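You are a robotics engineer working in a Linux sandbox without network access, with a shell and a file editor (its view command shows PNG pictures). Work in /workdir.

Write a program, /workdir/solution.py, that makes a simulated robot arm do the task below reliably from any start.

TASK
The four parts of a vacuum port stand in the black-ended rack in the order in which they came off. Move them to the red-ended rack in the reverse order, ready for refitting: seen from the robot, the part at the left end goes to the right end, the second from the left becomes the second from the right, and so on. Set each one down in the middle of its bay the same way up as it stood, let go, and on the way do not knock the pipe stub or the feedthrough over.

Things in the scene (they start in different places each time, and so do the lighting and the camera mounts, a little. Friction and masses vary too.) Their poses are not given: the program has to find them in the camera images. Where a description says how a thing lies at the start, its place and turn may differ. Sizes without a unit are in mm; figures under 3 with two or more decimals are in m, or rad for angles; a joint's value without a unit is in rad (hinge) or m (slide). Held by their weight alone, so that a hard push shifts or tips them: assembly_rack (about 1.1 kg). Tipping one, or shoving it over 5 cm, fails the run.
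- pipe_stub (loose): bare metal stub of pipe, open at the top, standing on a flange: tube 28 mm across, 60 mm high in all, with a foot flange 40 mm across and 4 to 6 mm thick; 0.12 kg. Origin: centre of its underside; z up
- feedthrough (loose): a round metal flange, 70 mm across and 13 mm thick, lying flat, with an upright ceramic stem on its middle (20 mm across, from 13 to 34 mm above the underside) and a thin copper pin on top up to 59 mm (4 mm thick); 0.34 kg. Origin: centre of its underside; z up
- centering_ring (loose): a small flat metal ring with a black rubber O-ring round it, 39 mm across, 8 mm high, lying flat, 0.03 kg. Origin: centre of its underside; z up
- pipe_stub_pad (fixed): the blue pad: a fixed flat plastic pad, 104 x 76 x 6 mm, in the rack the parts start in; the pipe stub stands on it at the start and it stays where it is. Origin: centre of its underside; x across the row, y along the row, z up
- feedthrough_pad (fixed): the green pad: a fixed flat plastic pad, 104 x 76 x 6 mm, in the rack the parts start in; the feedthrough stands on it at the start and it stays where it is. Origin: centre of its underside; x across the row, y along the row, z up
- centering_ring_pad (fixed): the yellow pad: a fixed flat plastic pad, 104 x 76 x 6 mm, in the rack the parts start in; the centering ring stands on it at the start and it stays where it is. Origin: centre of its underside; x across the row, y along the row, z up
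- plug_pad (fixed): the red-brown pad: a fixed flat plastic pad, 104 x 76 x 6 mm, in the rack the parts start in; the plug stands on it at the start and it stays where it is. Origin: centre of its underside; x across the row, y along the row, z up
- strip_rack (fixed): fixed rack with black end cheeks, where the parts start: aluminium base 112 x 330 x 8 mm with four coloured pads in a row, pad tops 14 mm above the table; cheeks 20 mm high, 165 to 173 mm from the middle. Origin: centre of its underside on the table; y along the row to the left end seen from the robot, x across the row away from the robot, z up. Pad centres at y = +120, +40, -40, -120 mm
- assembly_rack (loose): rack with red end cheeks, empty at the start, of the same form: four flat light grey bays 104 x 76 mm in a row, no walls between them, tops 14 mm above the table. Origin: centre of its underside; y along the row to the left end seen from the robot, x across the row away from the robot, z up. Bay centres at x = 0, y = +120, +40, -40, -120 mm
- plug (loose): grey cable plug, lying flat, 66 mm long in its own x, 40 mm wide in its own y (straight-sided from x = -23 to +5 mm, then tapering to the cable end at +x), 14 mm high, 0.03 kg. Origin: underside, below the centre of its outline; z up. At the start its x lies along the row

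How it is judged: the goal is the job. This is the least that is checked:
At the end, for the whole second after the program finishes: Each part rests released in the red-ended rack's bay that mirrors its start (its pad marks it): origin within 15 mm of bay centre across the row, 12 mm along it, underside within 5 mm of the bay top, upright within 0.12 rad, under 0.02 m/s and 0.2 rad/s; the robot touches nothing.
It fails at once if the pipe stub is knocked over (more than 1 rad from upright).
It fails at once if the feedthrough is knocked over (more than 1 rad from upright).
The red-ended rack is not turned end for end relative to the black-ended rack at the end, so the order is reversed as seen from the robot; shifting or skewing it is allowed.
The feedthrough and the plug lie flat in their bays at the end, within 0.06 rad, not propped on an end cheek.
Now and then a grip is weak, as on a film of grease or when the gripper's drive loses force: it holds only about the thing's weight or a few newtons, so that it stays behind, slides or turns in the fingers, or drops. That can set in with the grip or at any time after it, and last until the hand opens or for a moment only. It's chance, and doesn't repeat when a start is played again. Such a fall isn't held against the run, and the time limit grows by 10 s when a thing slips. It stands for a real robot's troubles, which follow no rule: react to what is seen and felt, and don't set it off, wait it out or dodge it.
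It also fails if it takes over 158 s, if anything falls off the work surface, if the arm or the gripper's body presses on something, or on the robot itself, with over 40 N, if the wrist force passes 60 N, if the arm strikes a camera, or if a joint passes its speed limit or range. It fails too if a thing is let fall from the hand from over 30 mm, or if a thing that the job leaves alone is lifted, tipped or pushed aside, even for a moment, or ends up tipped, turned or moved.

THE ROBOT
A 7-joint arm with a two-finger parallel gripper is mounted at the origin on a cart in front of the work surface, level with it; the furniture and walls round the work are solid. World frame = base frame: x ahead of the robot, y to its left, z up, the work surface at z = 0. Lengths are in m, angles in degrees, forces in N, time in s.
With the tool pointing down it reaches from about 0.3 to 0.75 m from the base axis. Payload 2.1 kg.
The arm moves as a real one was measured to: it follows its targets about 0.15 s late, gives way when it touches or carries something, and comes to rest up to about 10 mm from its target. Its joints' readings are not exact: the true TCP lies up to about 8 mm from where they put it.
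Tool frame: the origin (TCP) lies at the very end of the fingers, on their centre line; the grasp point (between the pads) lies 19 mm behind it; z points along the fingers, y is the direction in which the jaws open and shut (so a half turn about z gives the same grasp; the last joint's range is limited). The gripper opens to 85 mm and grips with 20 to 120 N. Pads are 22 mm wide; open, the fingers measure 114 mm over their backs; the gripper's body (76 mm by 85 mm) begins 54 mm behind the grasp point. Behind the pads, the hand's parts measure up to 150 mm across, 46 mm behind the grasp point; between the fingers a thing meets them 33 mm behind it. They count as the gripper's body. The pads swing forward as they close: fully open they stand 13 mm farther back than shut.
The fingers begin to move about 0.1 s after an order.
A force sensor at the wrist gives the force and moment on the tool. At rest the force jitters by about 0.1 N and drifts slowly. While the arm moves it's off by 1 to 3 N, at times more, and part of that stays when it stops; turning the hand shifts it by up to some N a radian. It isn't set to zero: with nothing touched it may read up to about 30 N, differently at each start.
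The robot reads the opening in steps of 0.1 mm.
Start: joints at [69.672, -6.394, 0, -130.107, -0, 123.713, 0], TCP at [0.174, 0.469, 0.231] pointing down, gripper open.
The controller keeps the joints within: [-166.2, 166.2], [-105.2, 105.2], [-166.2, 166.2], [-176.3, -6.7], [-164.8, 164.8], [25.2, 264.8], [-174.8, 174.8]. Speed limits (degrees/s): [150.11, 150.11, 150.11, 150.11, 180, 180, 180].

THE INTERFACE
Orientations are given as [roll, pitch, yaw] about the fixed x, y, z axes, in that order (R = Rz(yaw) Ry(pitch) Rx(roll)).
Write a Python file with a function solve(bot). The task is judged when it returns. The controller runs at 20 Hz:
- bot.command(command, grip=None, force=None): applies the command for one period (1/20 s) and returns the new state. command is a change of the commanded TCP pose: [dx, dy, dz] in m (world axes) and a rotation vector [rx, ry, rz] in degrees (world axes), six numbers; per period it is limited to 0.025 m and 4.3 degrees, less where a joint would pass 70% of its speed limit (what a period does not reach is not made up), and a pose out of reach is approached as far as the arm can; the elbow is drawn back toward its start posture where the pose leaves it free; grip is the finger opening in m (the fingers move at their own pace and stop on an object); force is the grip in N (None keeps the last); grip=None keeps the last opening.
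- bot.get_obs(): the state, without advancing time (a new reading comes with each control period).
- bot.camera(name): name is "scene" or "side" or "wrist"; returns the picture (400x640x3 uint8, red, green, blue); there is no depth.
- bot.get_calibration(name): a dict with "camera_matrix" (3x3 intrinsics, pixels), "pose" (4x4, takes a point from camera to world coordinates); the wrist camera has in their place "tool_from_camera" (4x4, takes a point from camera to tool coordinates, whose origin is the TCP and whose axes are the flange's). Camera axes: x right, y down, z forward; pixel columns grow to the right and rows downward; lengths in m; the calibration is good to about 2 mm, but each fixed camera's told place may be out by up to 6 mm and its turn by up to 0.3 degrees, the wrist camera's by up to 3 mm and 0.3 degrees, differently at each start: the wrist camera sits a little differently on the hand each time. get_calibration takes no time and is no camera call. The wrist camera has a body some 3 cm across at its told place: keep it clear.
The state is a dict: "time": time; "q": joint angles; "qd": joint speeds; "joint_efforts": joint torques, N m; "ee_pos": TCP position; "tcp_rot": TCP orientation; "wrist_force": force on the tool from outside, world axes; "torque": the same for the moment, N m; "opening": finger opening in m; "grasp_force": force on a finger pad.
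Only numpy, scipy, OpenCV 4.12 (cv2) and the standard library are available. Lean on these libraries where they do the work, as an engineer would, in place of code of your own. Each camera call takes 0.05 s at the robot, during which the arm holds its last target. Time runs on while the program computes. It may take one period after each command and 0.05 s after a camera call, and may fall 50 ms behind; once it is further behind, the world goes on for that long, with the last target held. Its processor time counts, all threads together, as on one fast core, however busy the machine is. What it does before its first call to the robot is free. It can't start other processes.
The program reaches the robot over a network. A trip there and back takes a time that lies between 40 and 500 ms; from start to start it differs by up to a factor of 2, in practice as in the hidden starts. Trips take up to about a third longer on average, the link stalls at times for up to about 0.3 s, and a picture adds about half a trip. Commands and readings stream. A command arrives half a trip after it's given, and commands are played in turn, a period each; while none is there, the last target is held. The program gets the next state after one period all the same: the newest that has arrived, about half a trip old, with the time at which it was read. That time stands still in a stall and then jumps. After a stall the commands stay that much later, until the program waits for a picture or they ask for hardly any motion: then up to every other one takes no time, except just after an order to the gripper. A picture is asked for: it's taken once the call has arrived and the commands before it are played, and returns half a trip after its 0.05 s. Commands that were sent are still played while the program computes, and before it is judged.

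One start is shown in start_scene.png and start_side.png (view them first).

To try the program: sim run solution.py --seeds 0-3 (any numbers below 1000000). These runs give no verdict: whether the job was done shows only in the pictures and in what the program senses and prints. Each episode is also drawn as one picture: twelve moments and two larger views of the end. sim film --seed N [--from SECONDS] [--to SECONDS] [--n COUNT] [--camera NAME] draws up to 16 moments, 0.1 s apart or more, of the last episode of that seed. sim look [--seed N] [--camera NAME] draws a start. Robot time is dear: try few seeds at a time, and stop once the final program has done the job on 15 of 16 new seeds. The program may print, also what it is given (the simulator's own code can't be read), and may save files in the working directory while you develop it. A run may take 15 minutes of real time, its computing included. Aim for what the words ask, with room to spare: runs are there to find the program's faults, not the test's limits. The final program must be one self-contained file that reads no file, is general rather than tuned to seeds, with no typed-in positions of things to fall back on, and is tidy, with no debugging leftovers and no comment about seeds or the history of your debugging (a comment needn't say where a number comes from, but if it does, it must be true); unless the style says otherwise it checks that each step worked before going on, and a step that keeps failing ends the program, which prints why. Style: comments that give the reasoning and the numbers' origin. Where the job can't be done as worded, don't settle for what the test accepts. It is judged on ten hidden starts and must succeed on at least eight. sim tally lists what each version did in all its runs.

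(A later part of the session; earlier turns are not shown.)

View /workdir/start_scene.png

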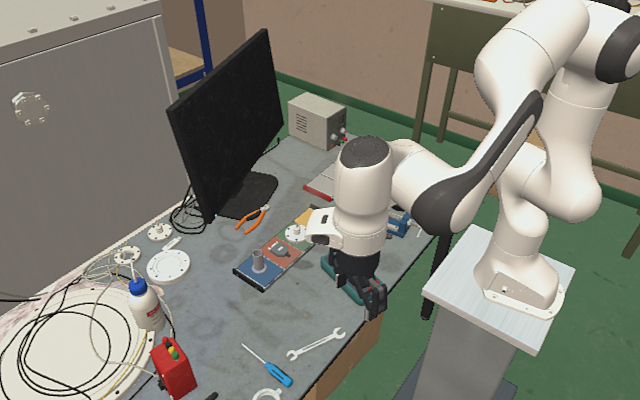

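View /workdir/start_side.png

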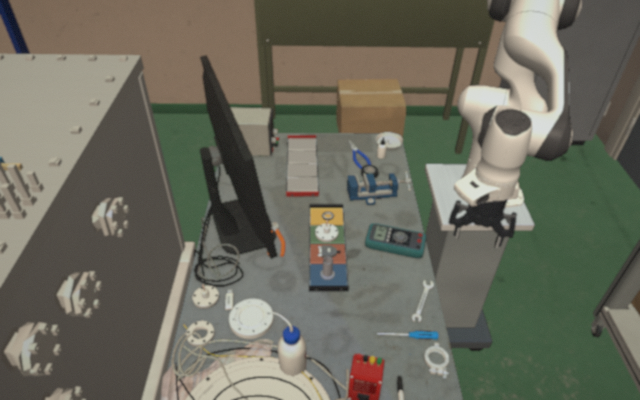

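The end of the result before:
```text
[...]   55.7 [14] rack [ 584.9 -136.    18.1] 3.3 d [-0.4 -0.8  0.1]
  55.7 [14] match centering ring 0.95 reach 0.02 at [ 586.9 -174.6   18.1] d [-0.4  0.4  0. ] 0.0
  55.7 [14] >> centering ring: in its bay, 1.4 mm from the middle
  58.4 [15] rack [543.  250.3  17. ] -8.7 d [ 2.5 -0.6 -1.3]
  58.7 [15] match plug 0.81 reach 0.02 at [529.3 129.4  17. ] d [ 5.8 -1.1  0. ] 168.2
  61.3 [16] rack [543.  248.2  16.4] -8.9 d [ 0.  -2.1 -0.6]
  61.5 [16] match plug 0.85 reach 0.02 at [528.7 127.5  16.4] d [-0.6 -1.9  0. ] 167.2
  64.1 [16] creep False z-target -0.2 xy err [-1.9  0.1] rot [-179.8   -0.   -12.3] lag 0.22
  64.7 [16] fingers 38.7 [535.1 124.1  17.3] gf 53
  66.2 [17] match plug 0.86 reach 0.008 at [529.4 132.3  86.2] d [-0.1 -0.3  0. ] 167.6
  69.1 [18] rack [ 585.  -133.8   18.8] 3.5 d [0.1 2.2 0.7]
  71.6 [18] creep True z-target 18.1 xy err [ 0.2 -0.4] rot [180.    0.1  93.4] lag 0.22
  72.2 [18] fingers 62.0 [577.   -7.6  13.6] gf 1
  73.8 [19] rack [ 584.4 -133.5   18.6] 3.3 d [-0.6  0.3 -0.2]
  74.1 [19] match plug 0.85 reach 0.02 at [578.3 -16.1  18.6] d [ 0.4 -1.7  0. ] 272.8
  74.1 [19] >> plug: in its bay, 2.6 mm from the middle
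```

View /workdir/pics/film_4_0.png

```bash
cd /workdir; cat > show.py <<'E'
import pickle,sys,glob,numpy as np,cv2
np.set_printoptions(precision=1,suppress=True,linewidth=200)
f=sorted(glob.glob(f'd/r{sys.argv[1]}*.pkl'))[-1];D=pickle.load(open(f,'rb'))
if sys.argv[2]=='i':
    I=[D['I'][int(i)][1][...,::-1].copy() for i in sys.argv[3:]]
    for i,n in zip(I,sys.argv[3:]):cv2.putText(i,n,(5,25),0,.9,(0,255,255),2)
    while len(I)%3:I.append(I[0]*0)
    cv2.imwrite('a.png',np.vstack([np.hstack(I[i:i+3]) for i in range(0,len(I),3)]))
else:
    a,b=map(float,sys.argv[3:5]);n=int(sys.argv[5]) if len(sys.argv)>5 else 2
    for o,g,y,bias,grip,lag in D['L'][::n]:
        if a<=o['time']<=b:print(f"{o['time']:.2f}",g*1e3,o['ee_pos']*1e3,'b',bias*1e3,'F',o['wrist_force'],'M',o['torque']*10,f"{o['opening']*1e3:.1f} {o['grasp_force']:.1f}")
E
python3 show.py 2211266 i 3 4 5 6 8 9 12 17 19; python3 show.py 2211266 l 31.4 40 2;echo;  python3 show.py 2211266 l 45 47.5 2
```

View /workdir/a.png

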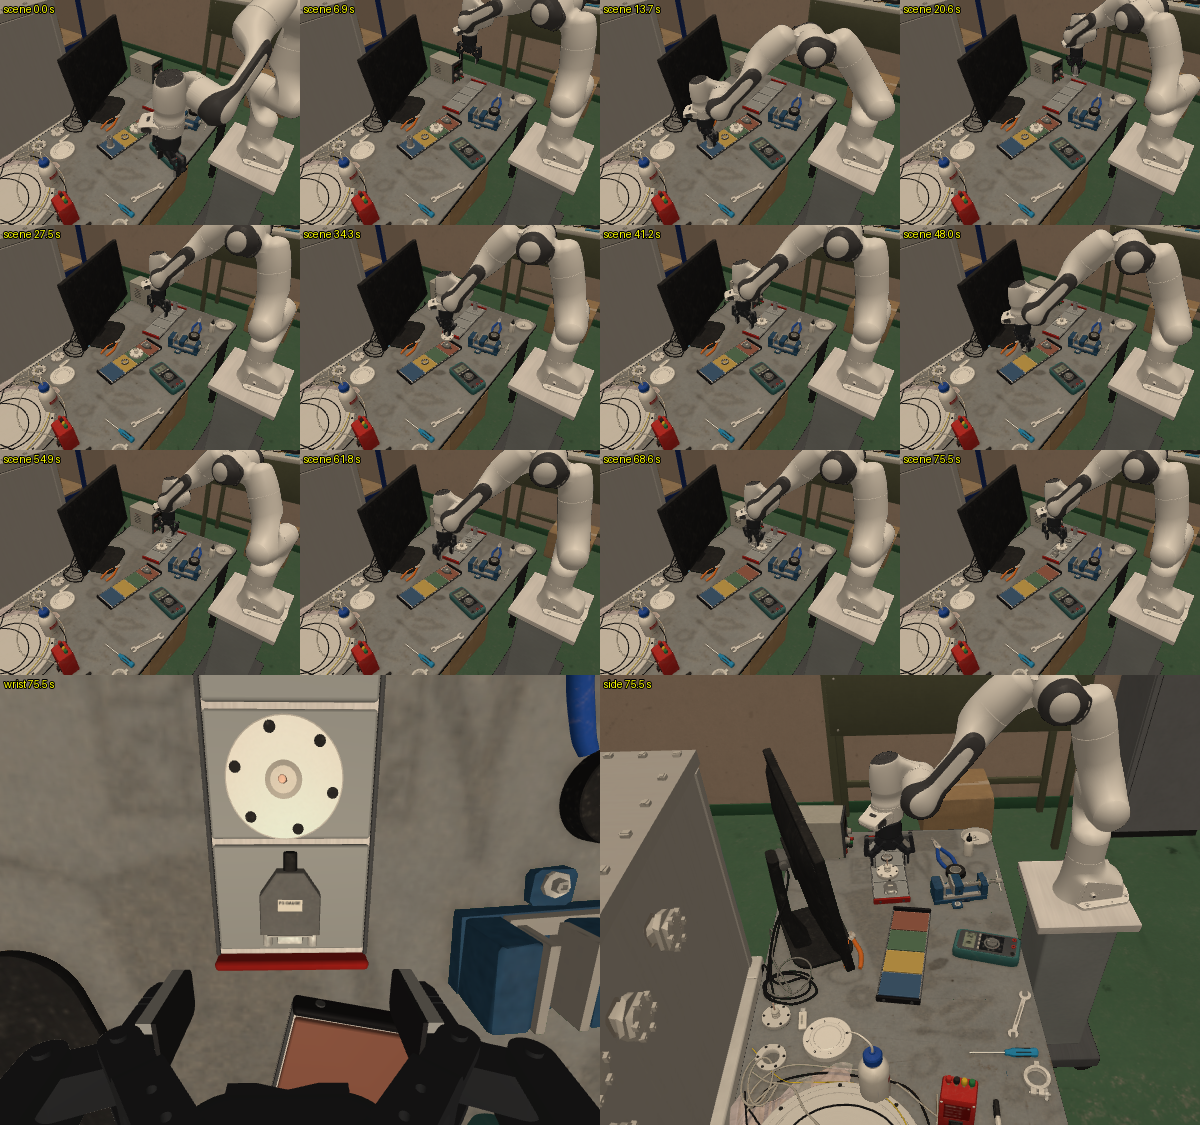

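```text
31.50 [537.7 209.6  30.9] [538.7 210.2  37.2] b [ 5.   3.6 -1.6] F [  3.1   7.6 -11.9] M [ 1.9 -2.3 -0.8] 50.0 0.0
31.59 [537.7 209.6  30.3] [538.7 210.1  35.4] b [ 4.8  3.5 -1.6] F [  3.2   7.4 -12.1] M [ 1.7 -2.3 -0.8] 50.0 0.0
31.71 [537.7 209.6  30.2] [538.6 210.1  33.4] b [ 4.6  3.4 -1.6] F [  3.1   7.5 -12.2] M [ 1.7 -2.2 -0.8] 50.0 0.0
31.81 [537.7 209.6  30.2] [538.6 210.1  32.1] b [ 4.6  3.4 -1.6] F [  3.4   7.5 -11.9] M [ 1.9 -2.4 -0.8] 50.0 0.0
31.82 [537.7 209.6  30.2] [538.6 210.1  32. ] b [ 4.6  3.4 -1.6] F [  3.6   7.5 -12. ] M [ 1.8 -2.3 -0.9] 50.0 0.0
32.01 [537.7 209.6  30.2] [538.6 210.   30.9] b [ 4.6  3.4 -1.6] F [  3.3   7.5 -12.2] M [ 1.7 -2.3 -0.8] 46.4 0.0
32.11 [537.7 209.6  30.2] [539.4 210.2  31.1] b [ 4.6  3.4 -1.6] F [  3.9   7.5 -10.7] M [ 2.  -3.5 -0.9] 31.8 0.2
32.21 [537.7 209.6  30.2] [539.3 211.2  32.1] b [ 4.6  3.4 -1.6] F [  2.    6.9 -13.9] M [ 0.3  0.2 -0.9] 18.2 49.4
32.31 [537.7 209.6  30.2] [539.2 211.4  32. ] b [ 4.6  3.4 -1.6] F [ 2.2  7.6 -8.4] M [ 2.4  0.8 -0.8] 18.1 49.7
32.41 [537.7 209.6  31.4] [539.3 211.4  32. ] b [ 4.6  3.4 -1.6] F [ 1.9  7.7 -7.8] M [ 2.1  1.1 -0.8] 18.1 49.7
32.50 [537.7 209.6  39.8] [539.2 211.4  32. ] b [ 4.3  3.1 -1.8] F [ 1.7  7.6 -7.3] M [ 1.8  1.6 -0.8] 18.1 49.8
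32.58 [537.7 209.6  51.6] [539.2 211.4  31.9] b [ 4.   2.7 -1.8] F [ 1.6  7.5 -6.8] M [ 1.6  1.9 -1. ] 18.1 49.9
32.71 [537.7 209.6  60. ] [539.3 211.4  32. ] b [ 3.7  2.4 -1.8] F [ 1.3  7.3 -6.2] M [ 1.2  2.8 -0.9] 18.1 50.0
32.80 [537.7 209.6  61.2] [539.4 211.5  32.1] b [ 3.4  2.  -1.8] F [  1.6   7.5 -11.5] M [ 1.6  1.6 -0.8] 18.1 50.5
32.91 [537.7 209.6  61.2] [540.7 211.6  33.7] b [ 3.1  1.7 -1.8] F [  2.6   7.3 -15.6] M [ 1.5 -0.2 -0.8] 18.9 24.1
33.00 [537.7 209.6  61.2] [544.1 212.1  39.9] b [ 2.3  1.3 -1.8] F [  2.7   7.1 -16.1] M [ 1.7 -1.9 -0.8] 17.7 48.9
33.42 [537.8 208.9  61.2] [544.5 211.2  52.4] b [ 1.4  0.8 -1.8] F [  3.1   7.3 -15.5] M [ 1.4 -1.5 -0.8] 17.7 48.9
33.52 [538.6 203.5  61.2] [543.9 210.9  51.9] b [ 0.4  1.  -1.3] F [  3.2   7.5 -15.5] M [ 1.7 -1.8 -0.9] 17.7 48.9
33.62 [540.2 192.8  61.2] [544.  210.4  51.9] b [-0.5  0.8 -0.3] F [  3.5   8.1 -15.5] M [ 2.  -1.8 -0.7] 17.7 48.9
33.72 [542.5 177.2  61.2] [544.4 207.7  51.6] b [-1.5  0.6  0.6] F [  3.1   8.5 -15.4] M [ 2.8 -1.7 -0.8] 17.7 48.9
33.83 [545.4 157.3  61.2] [545.8 199.3  51.1] b [-2.4  0.4  1.6] F [  4.1   8.4 -14.9] M [ 3.4 -1.7 -0.7] 17.7 48.9
33.92 [548.9 133.8  61.2] [547.6 186.2  51.2] b [-3.4  0.3  2.5] F [  3.7   8.8 -14.7] M [ 3.4 -1.8 -0.8] 17.7 48.9
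34.02 [552.7 107.6  61.2] [550.7 164.   52.3] b [-4.3  0.1  3.5] F [  3.    7.7 -14.2] M [ 3.1 -2.2 -0.8] 17.7 49.0
34.12 [556.9  79.6  61.2] [553.4 140.9  53.6] b [-5.3 -0.1  4.4] F [  3.4   8.  -15.2] M [ 2.6 -2.2 -0.8] 17.7 49.0
34.22 [561.1  50.8  61.2] [556.2 113.3  55. ] b [-6.2 -0.2  5.4] F [  2.7   7.7 -15.9] M [ 2.4 -2.3 -0.8] 17.7 49.0
34.33 [565.3  22.3  61.2] [558.9  82.4  56.3] b [-6.9 -0.3  6.3] F [  3.8   6.7 -16.5] M [ 1.2 -2.4 -0.8] 17.7 49.0
34.39 [569.3  -4.9  61.2] [560.3  64.7  57.1] b [-7.3 -0.4  7.3] F [  2.    6.8 -15.9] M [ 2.1 -2.3 -0.8] 17.7 49.0
34.39 [573.  -29.9  61.2] [560.3  64.7  57.1] b [-7.5 -0.4  7.7] F [  2.    6.8 -15.9] M [ 2.1 -2.3 -0.8] 17.7 49.0
34.62 [576.2 -51.6  61.2] [563.8   5.   59. ] b [-7.2 -0.4  8. ] F [  2.4   3.6 -15.1] M [-2.4 -2.7 -0.9] 17.7 49.0
34.71 [578.8 -69.4  61.2] [563.8  -5.6  59.1] b [-6.2 -0.2  8.5] F [  2.8   6.1 -15.4] M [ 0.5 -2.1 -0.9] 17.7 49.0
34.83 [580.8 -82.6  61.2] [564.7 -14.1  60.2] b [-5.1 -0.   8.9] F [  2.8  11.3 -15.5] M [ 5.5 -1.9 -0.8] 17.7 49.0
34.92 [582.  -90.8  61.2] [566.7 -35.   63.1] b [-3.9  0.2  9. ] F [  2.6   9.6 -15.8] M [ 3.4 -2.3 -0.8] 17.7 49.0
35.02 [582.4 -93.5  61.2] [568.2 -61.7  67. ] b [-2.8  0.4  8.4] F [  3.1   6.3 -16.5] M [ 0.3 -2.2 -0.8] 17.7 49.0
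35.12 [582.4 -93.5  61.2] [569.9 -82.2  69.8] b [-1.7  0.7  7.3] F [  3.4   4.9 -14.7] M [-0.3 -2.  -0.8] 17.7 49.0
35.23 [582.4 -93.5  61.2] [572.1 -93.1  70.3] b [-0.6  1.1  6.1] F [  2.8   6.  -14.9] M [ 0.2 -2.1 -0.7] 17.7 49.0
35.32 [582.4 -93.5  61.2] [574.3 -96.6  69.3] b [0.6 1.4 5. ] F [  2.7   6.6 -14.9] M [ 0.8 -2.2 -0.8] 17.7 49.0
35.41 [582.4 -93.5  61.2] [576.2 -96.5  67.6] b [1.7 2.1 3.9] F [  2.8   7.2 -15.6] M [ 1.4 -2.4 -0.8] 17.7 49.0
35.52 [582.4 -93.5  61.2] [578.  -94.6  65.4] b [2.8 2.7 2.8] F [  3.    7.2 -15.2] M [ 1.9 -2.4 -0.7] 17.7 49.0
35.61 [582.4 -93.5  61.2] [579.  -93.6  64.4] b [3.7 2.8 1.9] F [  2.7   7.4 -15.3] M [ 1.9 -2.4 -0.8] 17.7 49.0
35.72 [582.4 -93.5  61.2] [580.2 -93.1  63.4] b [4.4 2.8 1.2] F [  2.7   7.5 -15.4] M [ 1.7 -2.4 -0.7] 17.7 49.0
36.15 [582.5 -93.3  61.2] [583.9 -92.   59.6] b [4.8 2.7 0.8] F [  2.6   7.4 -15.3] M [ 1.8 -2.5 -0.8] 17.7 49.0
36.25 [583.1 -92.2  61.2] [584.2 -92.1  59.4] b [4.5 2.4 1.2] F [  2.9   7.4 -15.3] M [ 1.6 -2.5 -0.8] 17.7 49.0
36.35 [583.3 -92.   60.1] [584.4 -92.1  59.5] b [4.  2.1 1.6] F [  2.6   7.  -15.3] M [ 1.4 -2.2 -0.9] 17.7 49.0
36.45 [583.3 -92.   52.8] [584.7 -91.5  59.7] b [3.6 1.8 1.7] F [  2.7   7.2 -15.4] M [ 1.7 -2.4 -0.8] 17.7 49.0
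36.53 [583.3 -92.   43.7] [584.8 -90.9  59.6] b [3.3 1.6 1.6] F [  3.3   7.4 -15.1] M [ 1.8 -2.7 -0.9] 17.7 49.0
36.64 [583.3 -92.   39.7] [583.6 -90.8  57. ] b [3.  1.4 1.6] F [  3.2   7.1 -14.7] M [ 1.7 -3.1 -0.8] 17.7 49.0
36.74 [583.3 -92.   39.7] [580.1 -90.7  49.7] b [3.1 1.1 1.6] F [  2.8   7.6 -15.1] M [ 1.5 -3.  -0.8] 17.7 49.0
36.83 [583.3 -92.   39.7] [576.7 -90.6  41.6] b [4.1 0.8 1.6] F [  2.4   7.1 -15.9] M [ 1.5 -2.4 -0.8] 17.7 49.0
36.94 [583.3 -92.   38.7] [576.7 -90.5  38.9] b [5.2 0.5 1.6] F [  2.9   7.5 -15. ] M [ 1.5 -2.4 -0.8] 17.7 49.0
37.03 [583.3 -92.   36.7] [578.5 -90.9  39.9] b [6.3 0.1 1.6] F [  3.1   7.1 -15.4] M [ 1.5 -3.4 -0.8] 17.7 49.0
37.14 [583.3 -92.   34.7] [579.7 -91.3  40.2] b [ 7.3 -0.1  1.6] F [  2.6   7.3 -15. ] M [ 1.5 -2.9 -0.9] 17.7 49.0
37.24 [583.3 -92.   32.7] [580.9 -91.6  39.2] b [ 8.  -0.2  1.6] F [  2.5   7.2 -15.1] M [ 1.5 -2.8 -0.8] 17.7 49.0
37.35 [583.3 -92.   30.7] [581.5 -91.6  38.3] b [ 8.5 -0.3  1.6] F [  0.8   7.7 -11.5] M [ 2.2  2.2 -0.8] 17.7 49.4
37.45 [583.3 -92.   28.7] [581.9 -91.6  38.2] b [ 8.9 -0.4  1.6] F [-0.2  7.8 -9.7] M [ 2.8  5.1 -0.7] 17.7 49.4
37.54 [583.3 -92.   26.7] [582.1 -91.6  38.1] b [ 9.2 -0.5  1.6] F [-1.4  7.8 -7.2] M [ 3.3  8.2 -0.7] 17.7 49.8
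37.65 [583.3 -92.   24.7] [582.  -91.6  37.9] b [ 9.5 -0.6  1.6] F [-3.3  8.1 -3.2] M [ 4.2 12.5 -0.8] 17.7 50.3
37.75 [583.3 -92.   22.7] [581.9 -91.5  37.7] b [ 9.8 -0.7  1.6] F [-4.7  8.3  0.2] M [ 4.8 16.4 -0.7] 17.7 50.7
37.83 [583.3 -92.   21.7] [581.8 -91.5  37.6] b [ 9.9 -0.8  1.6] F [-5.9  8.6  2.7] M [ 5.4 19.2 -0.8] 17.7 51.0
37.94 [583.3 -92.   21.7] [581.7 -91.5  37.4] b [ 9.9 -0.8  1.6] F [-7.6  8.8  6.9] M [ 6.1 23.7 -0.7] 17.7 51.4
38.03 [583.3 -92.   21.7] [582.1 -91.6  37. ] b [ 9.9 -0.8  1.6] F [  1.5   7.7 -10.8] M [ 2.  -0.6 -0.8] 21.3 0.0
38.15 [583.3 -92.   21.7] [585.4 -92.   29.9] b [ 9.9 -0.8  1.6] F [-21.5   9.2  45.8] M [ 6.3 60.2  0.7] 38.4 33.1
38.25 [583.3 -92.   21.7] [586.7 -92.5  29.3] b [ 9.9 -0.8  1.6] F [  2.6   7.  -11.5] M [ 1.5 -2.3 -0.8] 49.9 0.0
38.33 [583.3 -92.   21.7] [587.1 -92.5  28.6] b [ 9.9 -0.8  1.6] F [ 2.8  7.5 -9.6] M [ 2.1 -0.3 -0.7] 50.0 0.9
38.42 [587.2 -92.5  29.3] [587.2 -92.5  28.6] b [ 9.9 -0.8  1.6] F [ 1.1  7.4 -7.7] M [ 1.5  2.5 -0.7] 50.0 2.1
38.55 [587.2 -92.5  34.4] [587.1 -92.5  28.6] b [ 9.9 -0.8  1.6] F [ 1.   7.4 -7.5] M [ 1.5  2.6 -0.6] 50.0 2.2
38.65 [587.2 -92.5  43.9] [588.2 -92.5  29.3] b [ 9.9 -0.8  1.6] F [  2.2   7.4 -12.8] M [ 1.6 -1.4 -0.9] 50.0 0.0
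38.74 [587.2 -92.5  56.6] [592.2 -92.5  32. ] b [ 9.6 -0.8  1.6] F [  2.7   7.8 -12.5] M [ 1.8 -1.8 -0.7] 50.0 0.0
38.81 [587.2 -92.5  70.7] [595.7 -92.8  34.6] b [ 8.5 -0.7  1.6] F [  3.    7.5 -12.7] M [ 1.8 -1.8 -0.7] 50.0 0.0
38.94 [587.2 -92.5  84.3] [600.4 -93.3  43. ] b [ 7.9 -0.7  1.6] F [  2.2   7.4 -14.2] M [ 1.5  1.4 -0.7] 50.0 0.6
39.04 [587.2 -92.5  95.6] [601.5 -93.2  53.8] b [ 6.8 -0.5  1.6] F [  3.    7.6 -12.4] M [ 1.8 -1.6 -0.7] 50.0 0.0
39.15 [587.2 -92.5 103.1] [602.4 -93.   66.1] b [ 5.7 -0.4  1.6] F [  2.9   7.8 -12.8] M [ 1.8 -1.6 -0.7] 50.0 0.0
39.23 [587.2 -92.5 105.7] [602.2 -92.6  75.9] b [ 4.5 -0.3  1.6] F [  2.3   8.1 -12.9] M [ 1.7 -1.6 -0.7] 50.0 0.0
39.35 [587.2 -92.5 105.7] [601.2 -91.9  90.6] b [ 3.4 -0.3  1.6] F [  2.4   7.8 -11.7] M [ 1.6 -1.8 -0.8] 50.0 0.0
39.45 [587.2 -92.5 105.7] [599.4 -91.3 100.8] b [ 2.3 -0.4  1.6] F [  2.2   7.2 -10.9] M [ 1.6 -1.7 -0.7] 50.0 0.0
39.55 [587.2 -92.5 105.7] [596.9 -90.7 105.6] b [ 1.2 -0.7  1.6] F [  2.9   7.4 -11.7] M [ 1.6 -1.7 -0.7] 52.4 0.0
39.65 [587.2 -92.5 105.7] [594.7 -90.3 105.6] b [ 0.  -1.1  1.6] F [  3.1   7.6 -12.6] M [ 1.5 -1.8 -0.7] 66.6 0.0
39.75 [587.2 -92.5 105.7] [592.9 -90.3 105. ] b [-1.1 -1.6  1.6] F [  2.9   7.1 -12. ] M [ 1.6 -2.  -0.8] 80.2 0.0
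39.84 [587.2 -92.5 105.7] [591.7 -90.4 104.6] b [-2.2 -2.1  1.8] F [  2.9   7.4 -12.2] M [ 1.5 -2.2 -0.8] 85.0 0.0

45.08 [546.3 288.8  16. ] [547.8 289.6  25. ] b [ 2.4  2.7 -0.7] F [  3.1   7.2 -11.9] M [ 1.7 -2.3 -0.7] 61.0 0.0
45.21 [546.3 288.8  14.4] [546.7 288.9  22.4] b [ 2.1  2.6 -0.7] F [  3.2   7.1 -11.9] M [ 1.9 -2.2 -0.9] 61.0 0.0
45.31 [546.3 288.8  13.4] [546.1 288.5  20.2] b [ 2.1  2.6 -0.7] F [  3.2   7.7 -12.3] M [ 1.8 -2.3 -0.8] 61.0 0.0
45.41 [546.3 288.8  12.9] [545.6 288.2  18.1] b [ 2.2  2.7 -0.7] F [  3.4   7.5 -12.2] M [ 1.8 -2.2 -0.7] 61.0 0.0
45.48 [546.3 288.8  12.9] [545.3 288.1  16.7] b [ 2.3  2.7 -0.7] F [  3.    7.1 -12.1] M [ 1.8 -2.2 -0.9] 61.0 0.0
45.56 [546.3 288.8  12.9] [545.2 288.1  15.6] b [ 2.3  2.7 -0.7] F [  3.2   7.1 -12.2] M [ 1.8 -2.2 -1. ] 61.0 0.0
45.69 [546.3 288.8  12.9] [545.2 288.1  14.6] b [ 2.3  2.7 -0.7] F [  3.1   7.4 -12.2] M [ 1.8 -2.2 -0.8] 61.0 0.0
45.80 [546.3 288.8  12.9] [550.3 287.9  16.6] b [ 2.3  2.7 -0.7] F [ 6.5  6.2 -6.1] M [ -0.6 -11.7  -0.9] 46.7 2.7
45.91 [546.3 288.8  12.9] [551.6 288.8  18.4] b [ 2.3  2.7 -0.7] F [  4.3   6.8 -10.5] M [ 0.8 -3.8 -0.7] 35.5 51.0
46.01 [546.3 288.8  12.9] [551.4 288.9  18.2] b [ 2.3  2.7 -0.7] F [ 4.3  6.4 -5.9] M [-1.3 -3.7 -0.7] 35.5 53.0
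46.09 [546.3 288.8  13.6] [551.5 288.8  18.2] b [ 2.3  2.7 -0.7] F [ 4.3  6.2 -5. ] M [-1.8 -3.8 -0.8] 35.5 53.5
46.20 [546.3 288.8  18.8] [551.4 288.9  18.2] b [ 1.1  2.7 -1.9] F [ 4.3  6.2 -5. ] M [-1.7 -3.6 -0.8] 35.5 53.5
46.30 [546.3 288.8  28.4] [551.4 288.9  18.2] b [-0.1  2.7 -1.9] F [ 4.2  6.2 -4.7] M [-1.8 -3.4 -0.9] 35.5 53.6
46.40 [546.3 288.8  41.2] [551.5 288.9  18.2] b [-1.3  2.7 -1.9] F [ 4.2  6.2 -4.6] M [-2.2 -3.5 -0.8] 35.5 53.7
46.48 [546.3 288.8  55.5] [551.5 289.   18.3] b [-2.5  2.7 -1.9] F [ 5.   6.4 -8.8] M [-1.7 -5.9 -0.6] 35.5 52.1
46.60 [546.3 288.8  69.3] [551.4 290.3  19.3] b [-3.7  2.6 -1.9] F [  3.6   6.8 -13.2] M [ 1.4 -1.7 -0.8] 35.5 49.9
46.71 [546.3 288.8  80.7] [552.3 293.4  26.2] b [-4.9  2.1 -1.9] F [  2.7   8.2 -13.8] M [ 1.8 -1.9 -0.7] 35.5 49.9
46.78 [546.3 288.8  88.2] [552.8 294.6  36.1] b [-6.1  0.9 -1.9] F [  2.9   8.1 -13.7] M [ 1.7 -2.  -0.7] 35.5 49.9
46.91 [546.3 288.8  90.9] [552.8 294.7  57.8] b [-7.3 -0.3 -1.9] F [  3.6   8.5 -11.9] M [ 1.7 -2.  -0.8] 35.5 49.9
47.01 [546.3 288.8  90.9] [551.6 293.9  73.7] b [-8.5 -1.5 -1.9] F [  3.    7.4 -12.3] M [ 1.7 -2.  -0.8] 35.5 49.9
47.09 [546.3 288.8  90.9] [550.  292.9  82.8] b [-9.7 -2.6 -1.9] F [  3.    7.8 -10.5] M [ 1.7 -2.2 -0.8] 35.5 49.9
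47.48 [546.4 288.3  90.9] [542.9 287.   84.5] b [-10.5  -3.6  -1.9] F [  3.2   7.4 -12.7] M [ 1.7 -2.3 -0.8] 35.5 49.9
```

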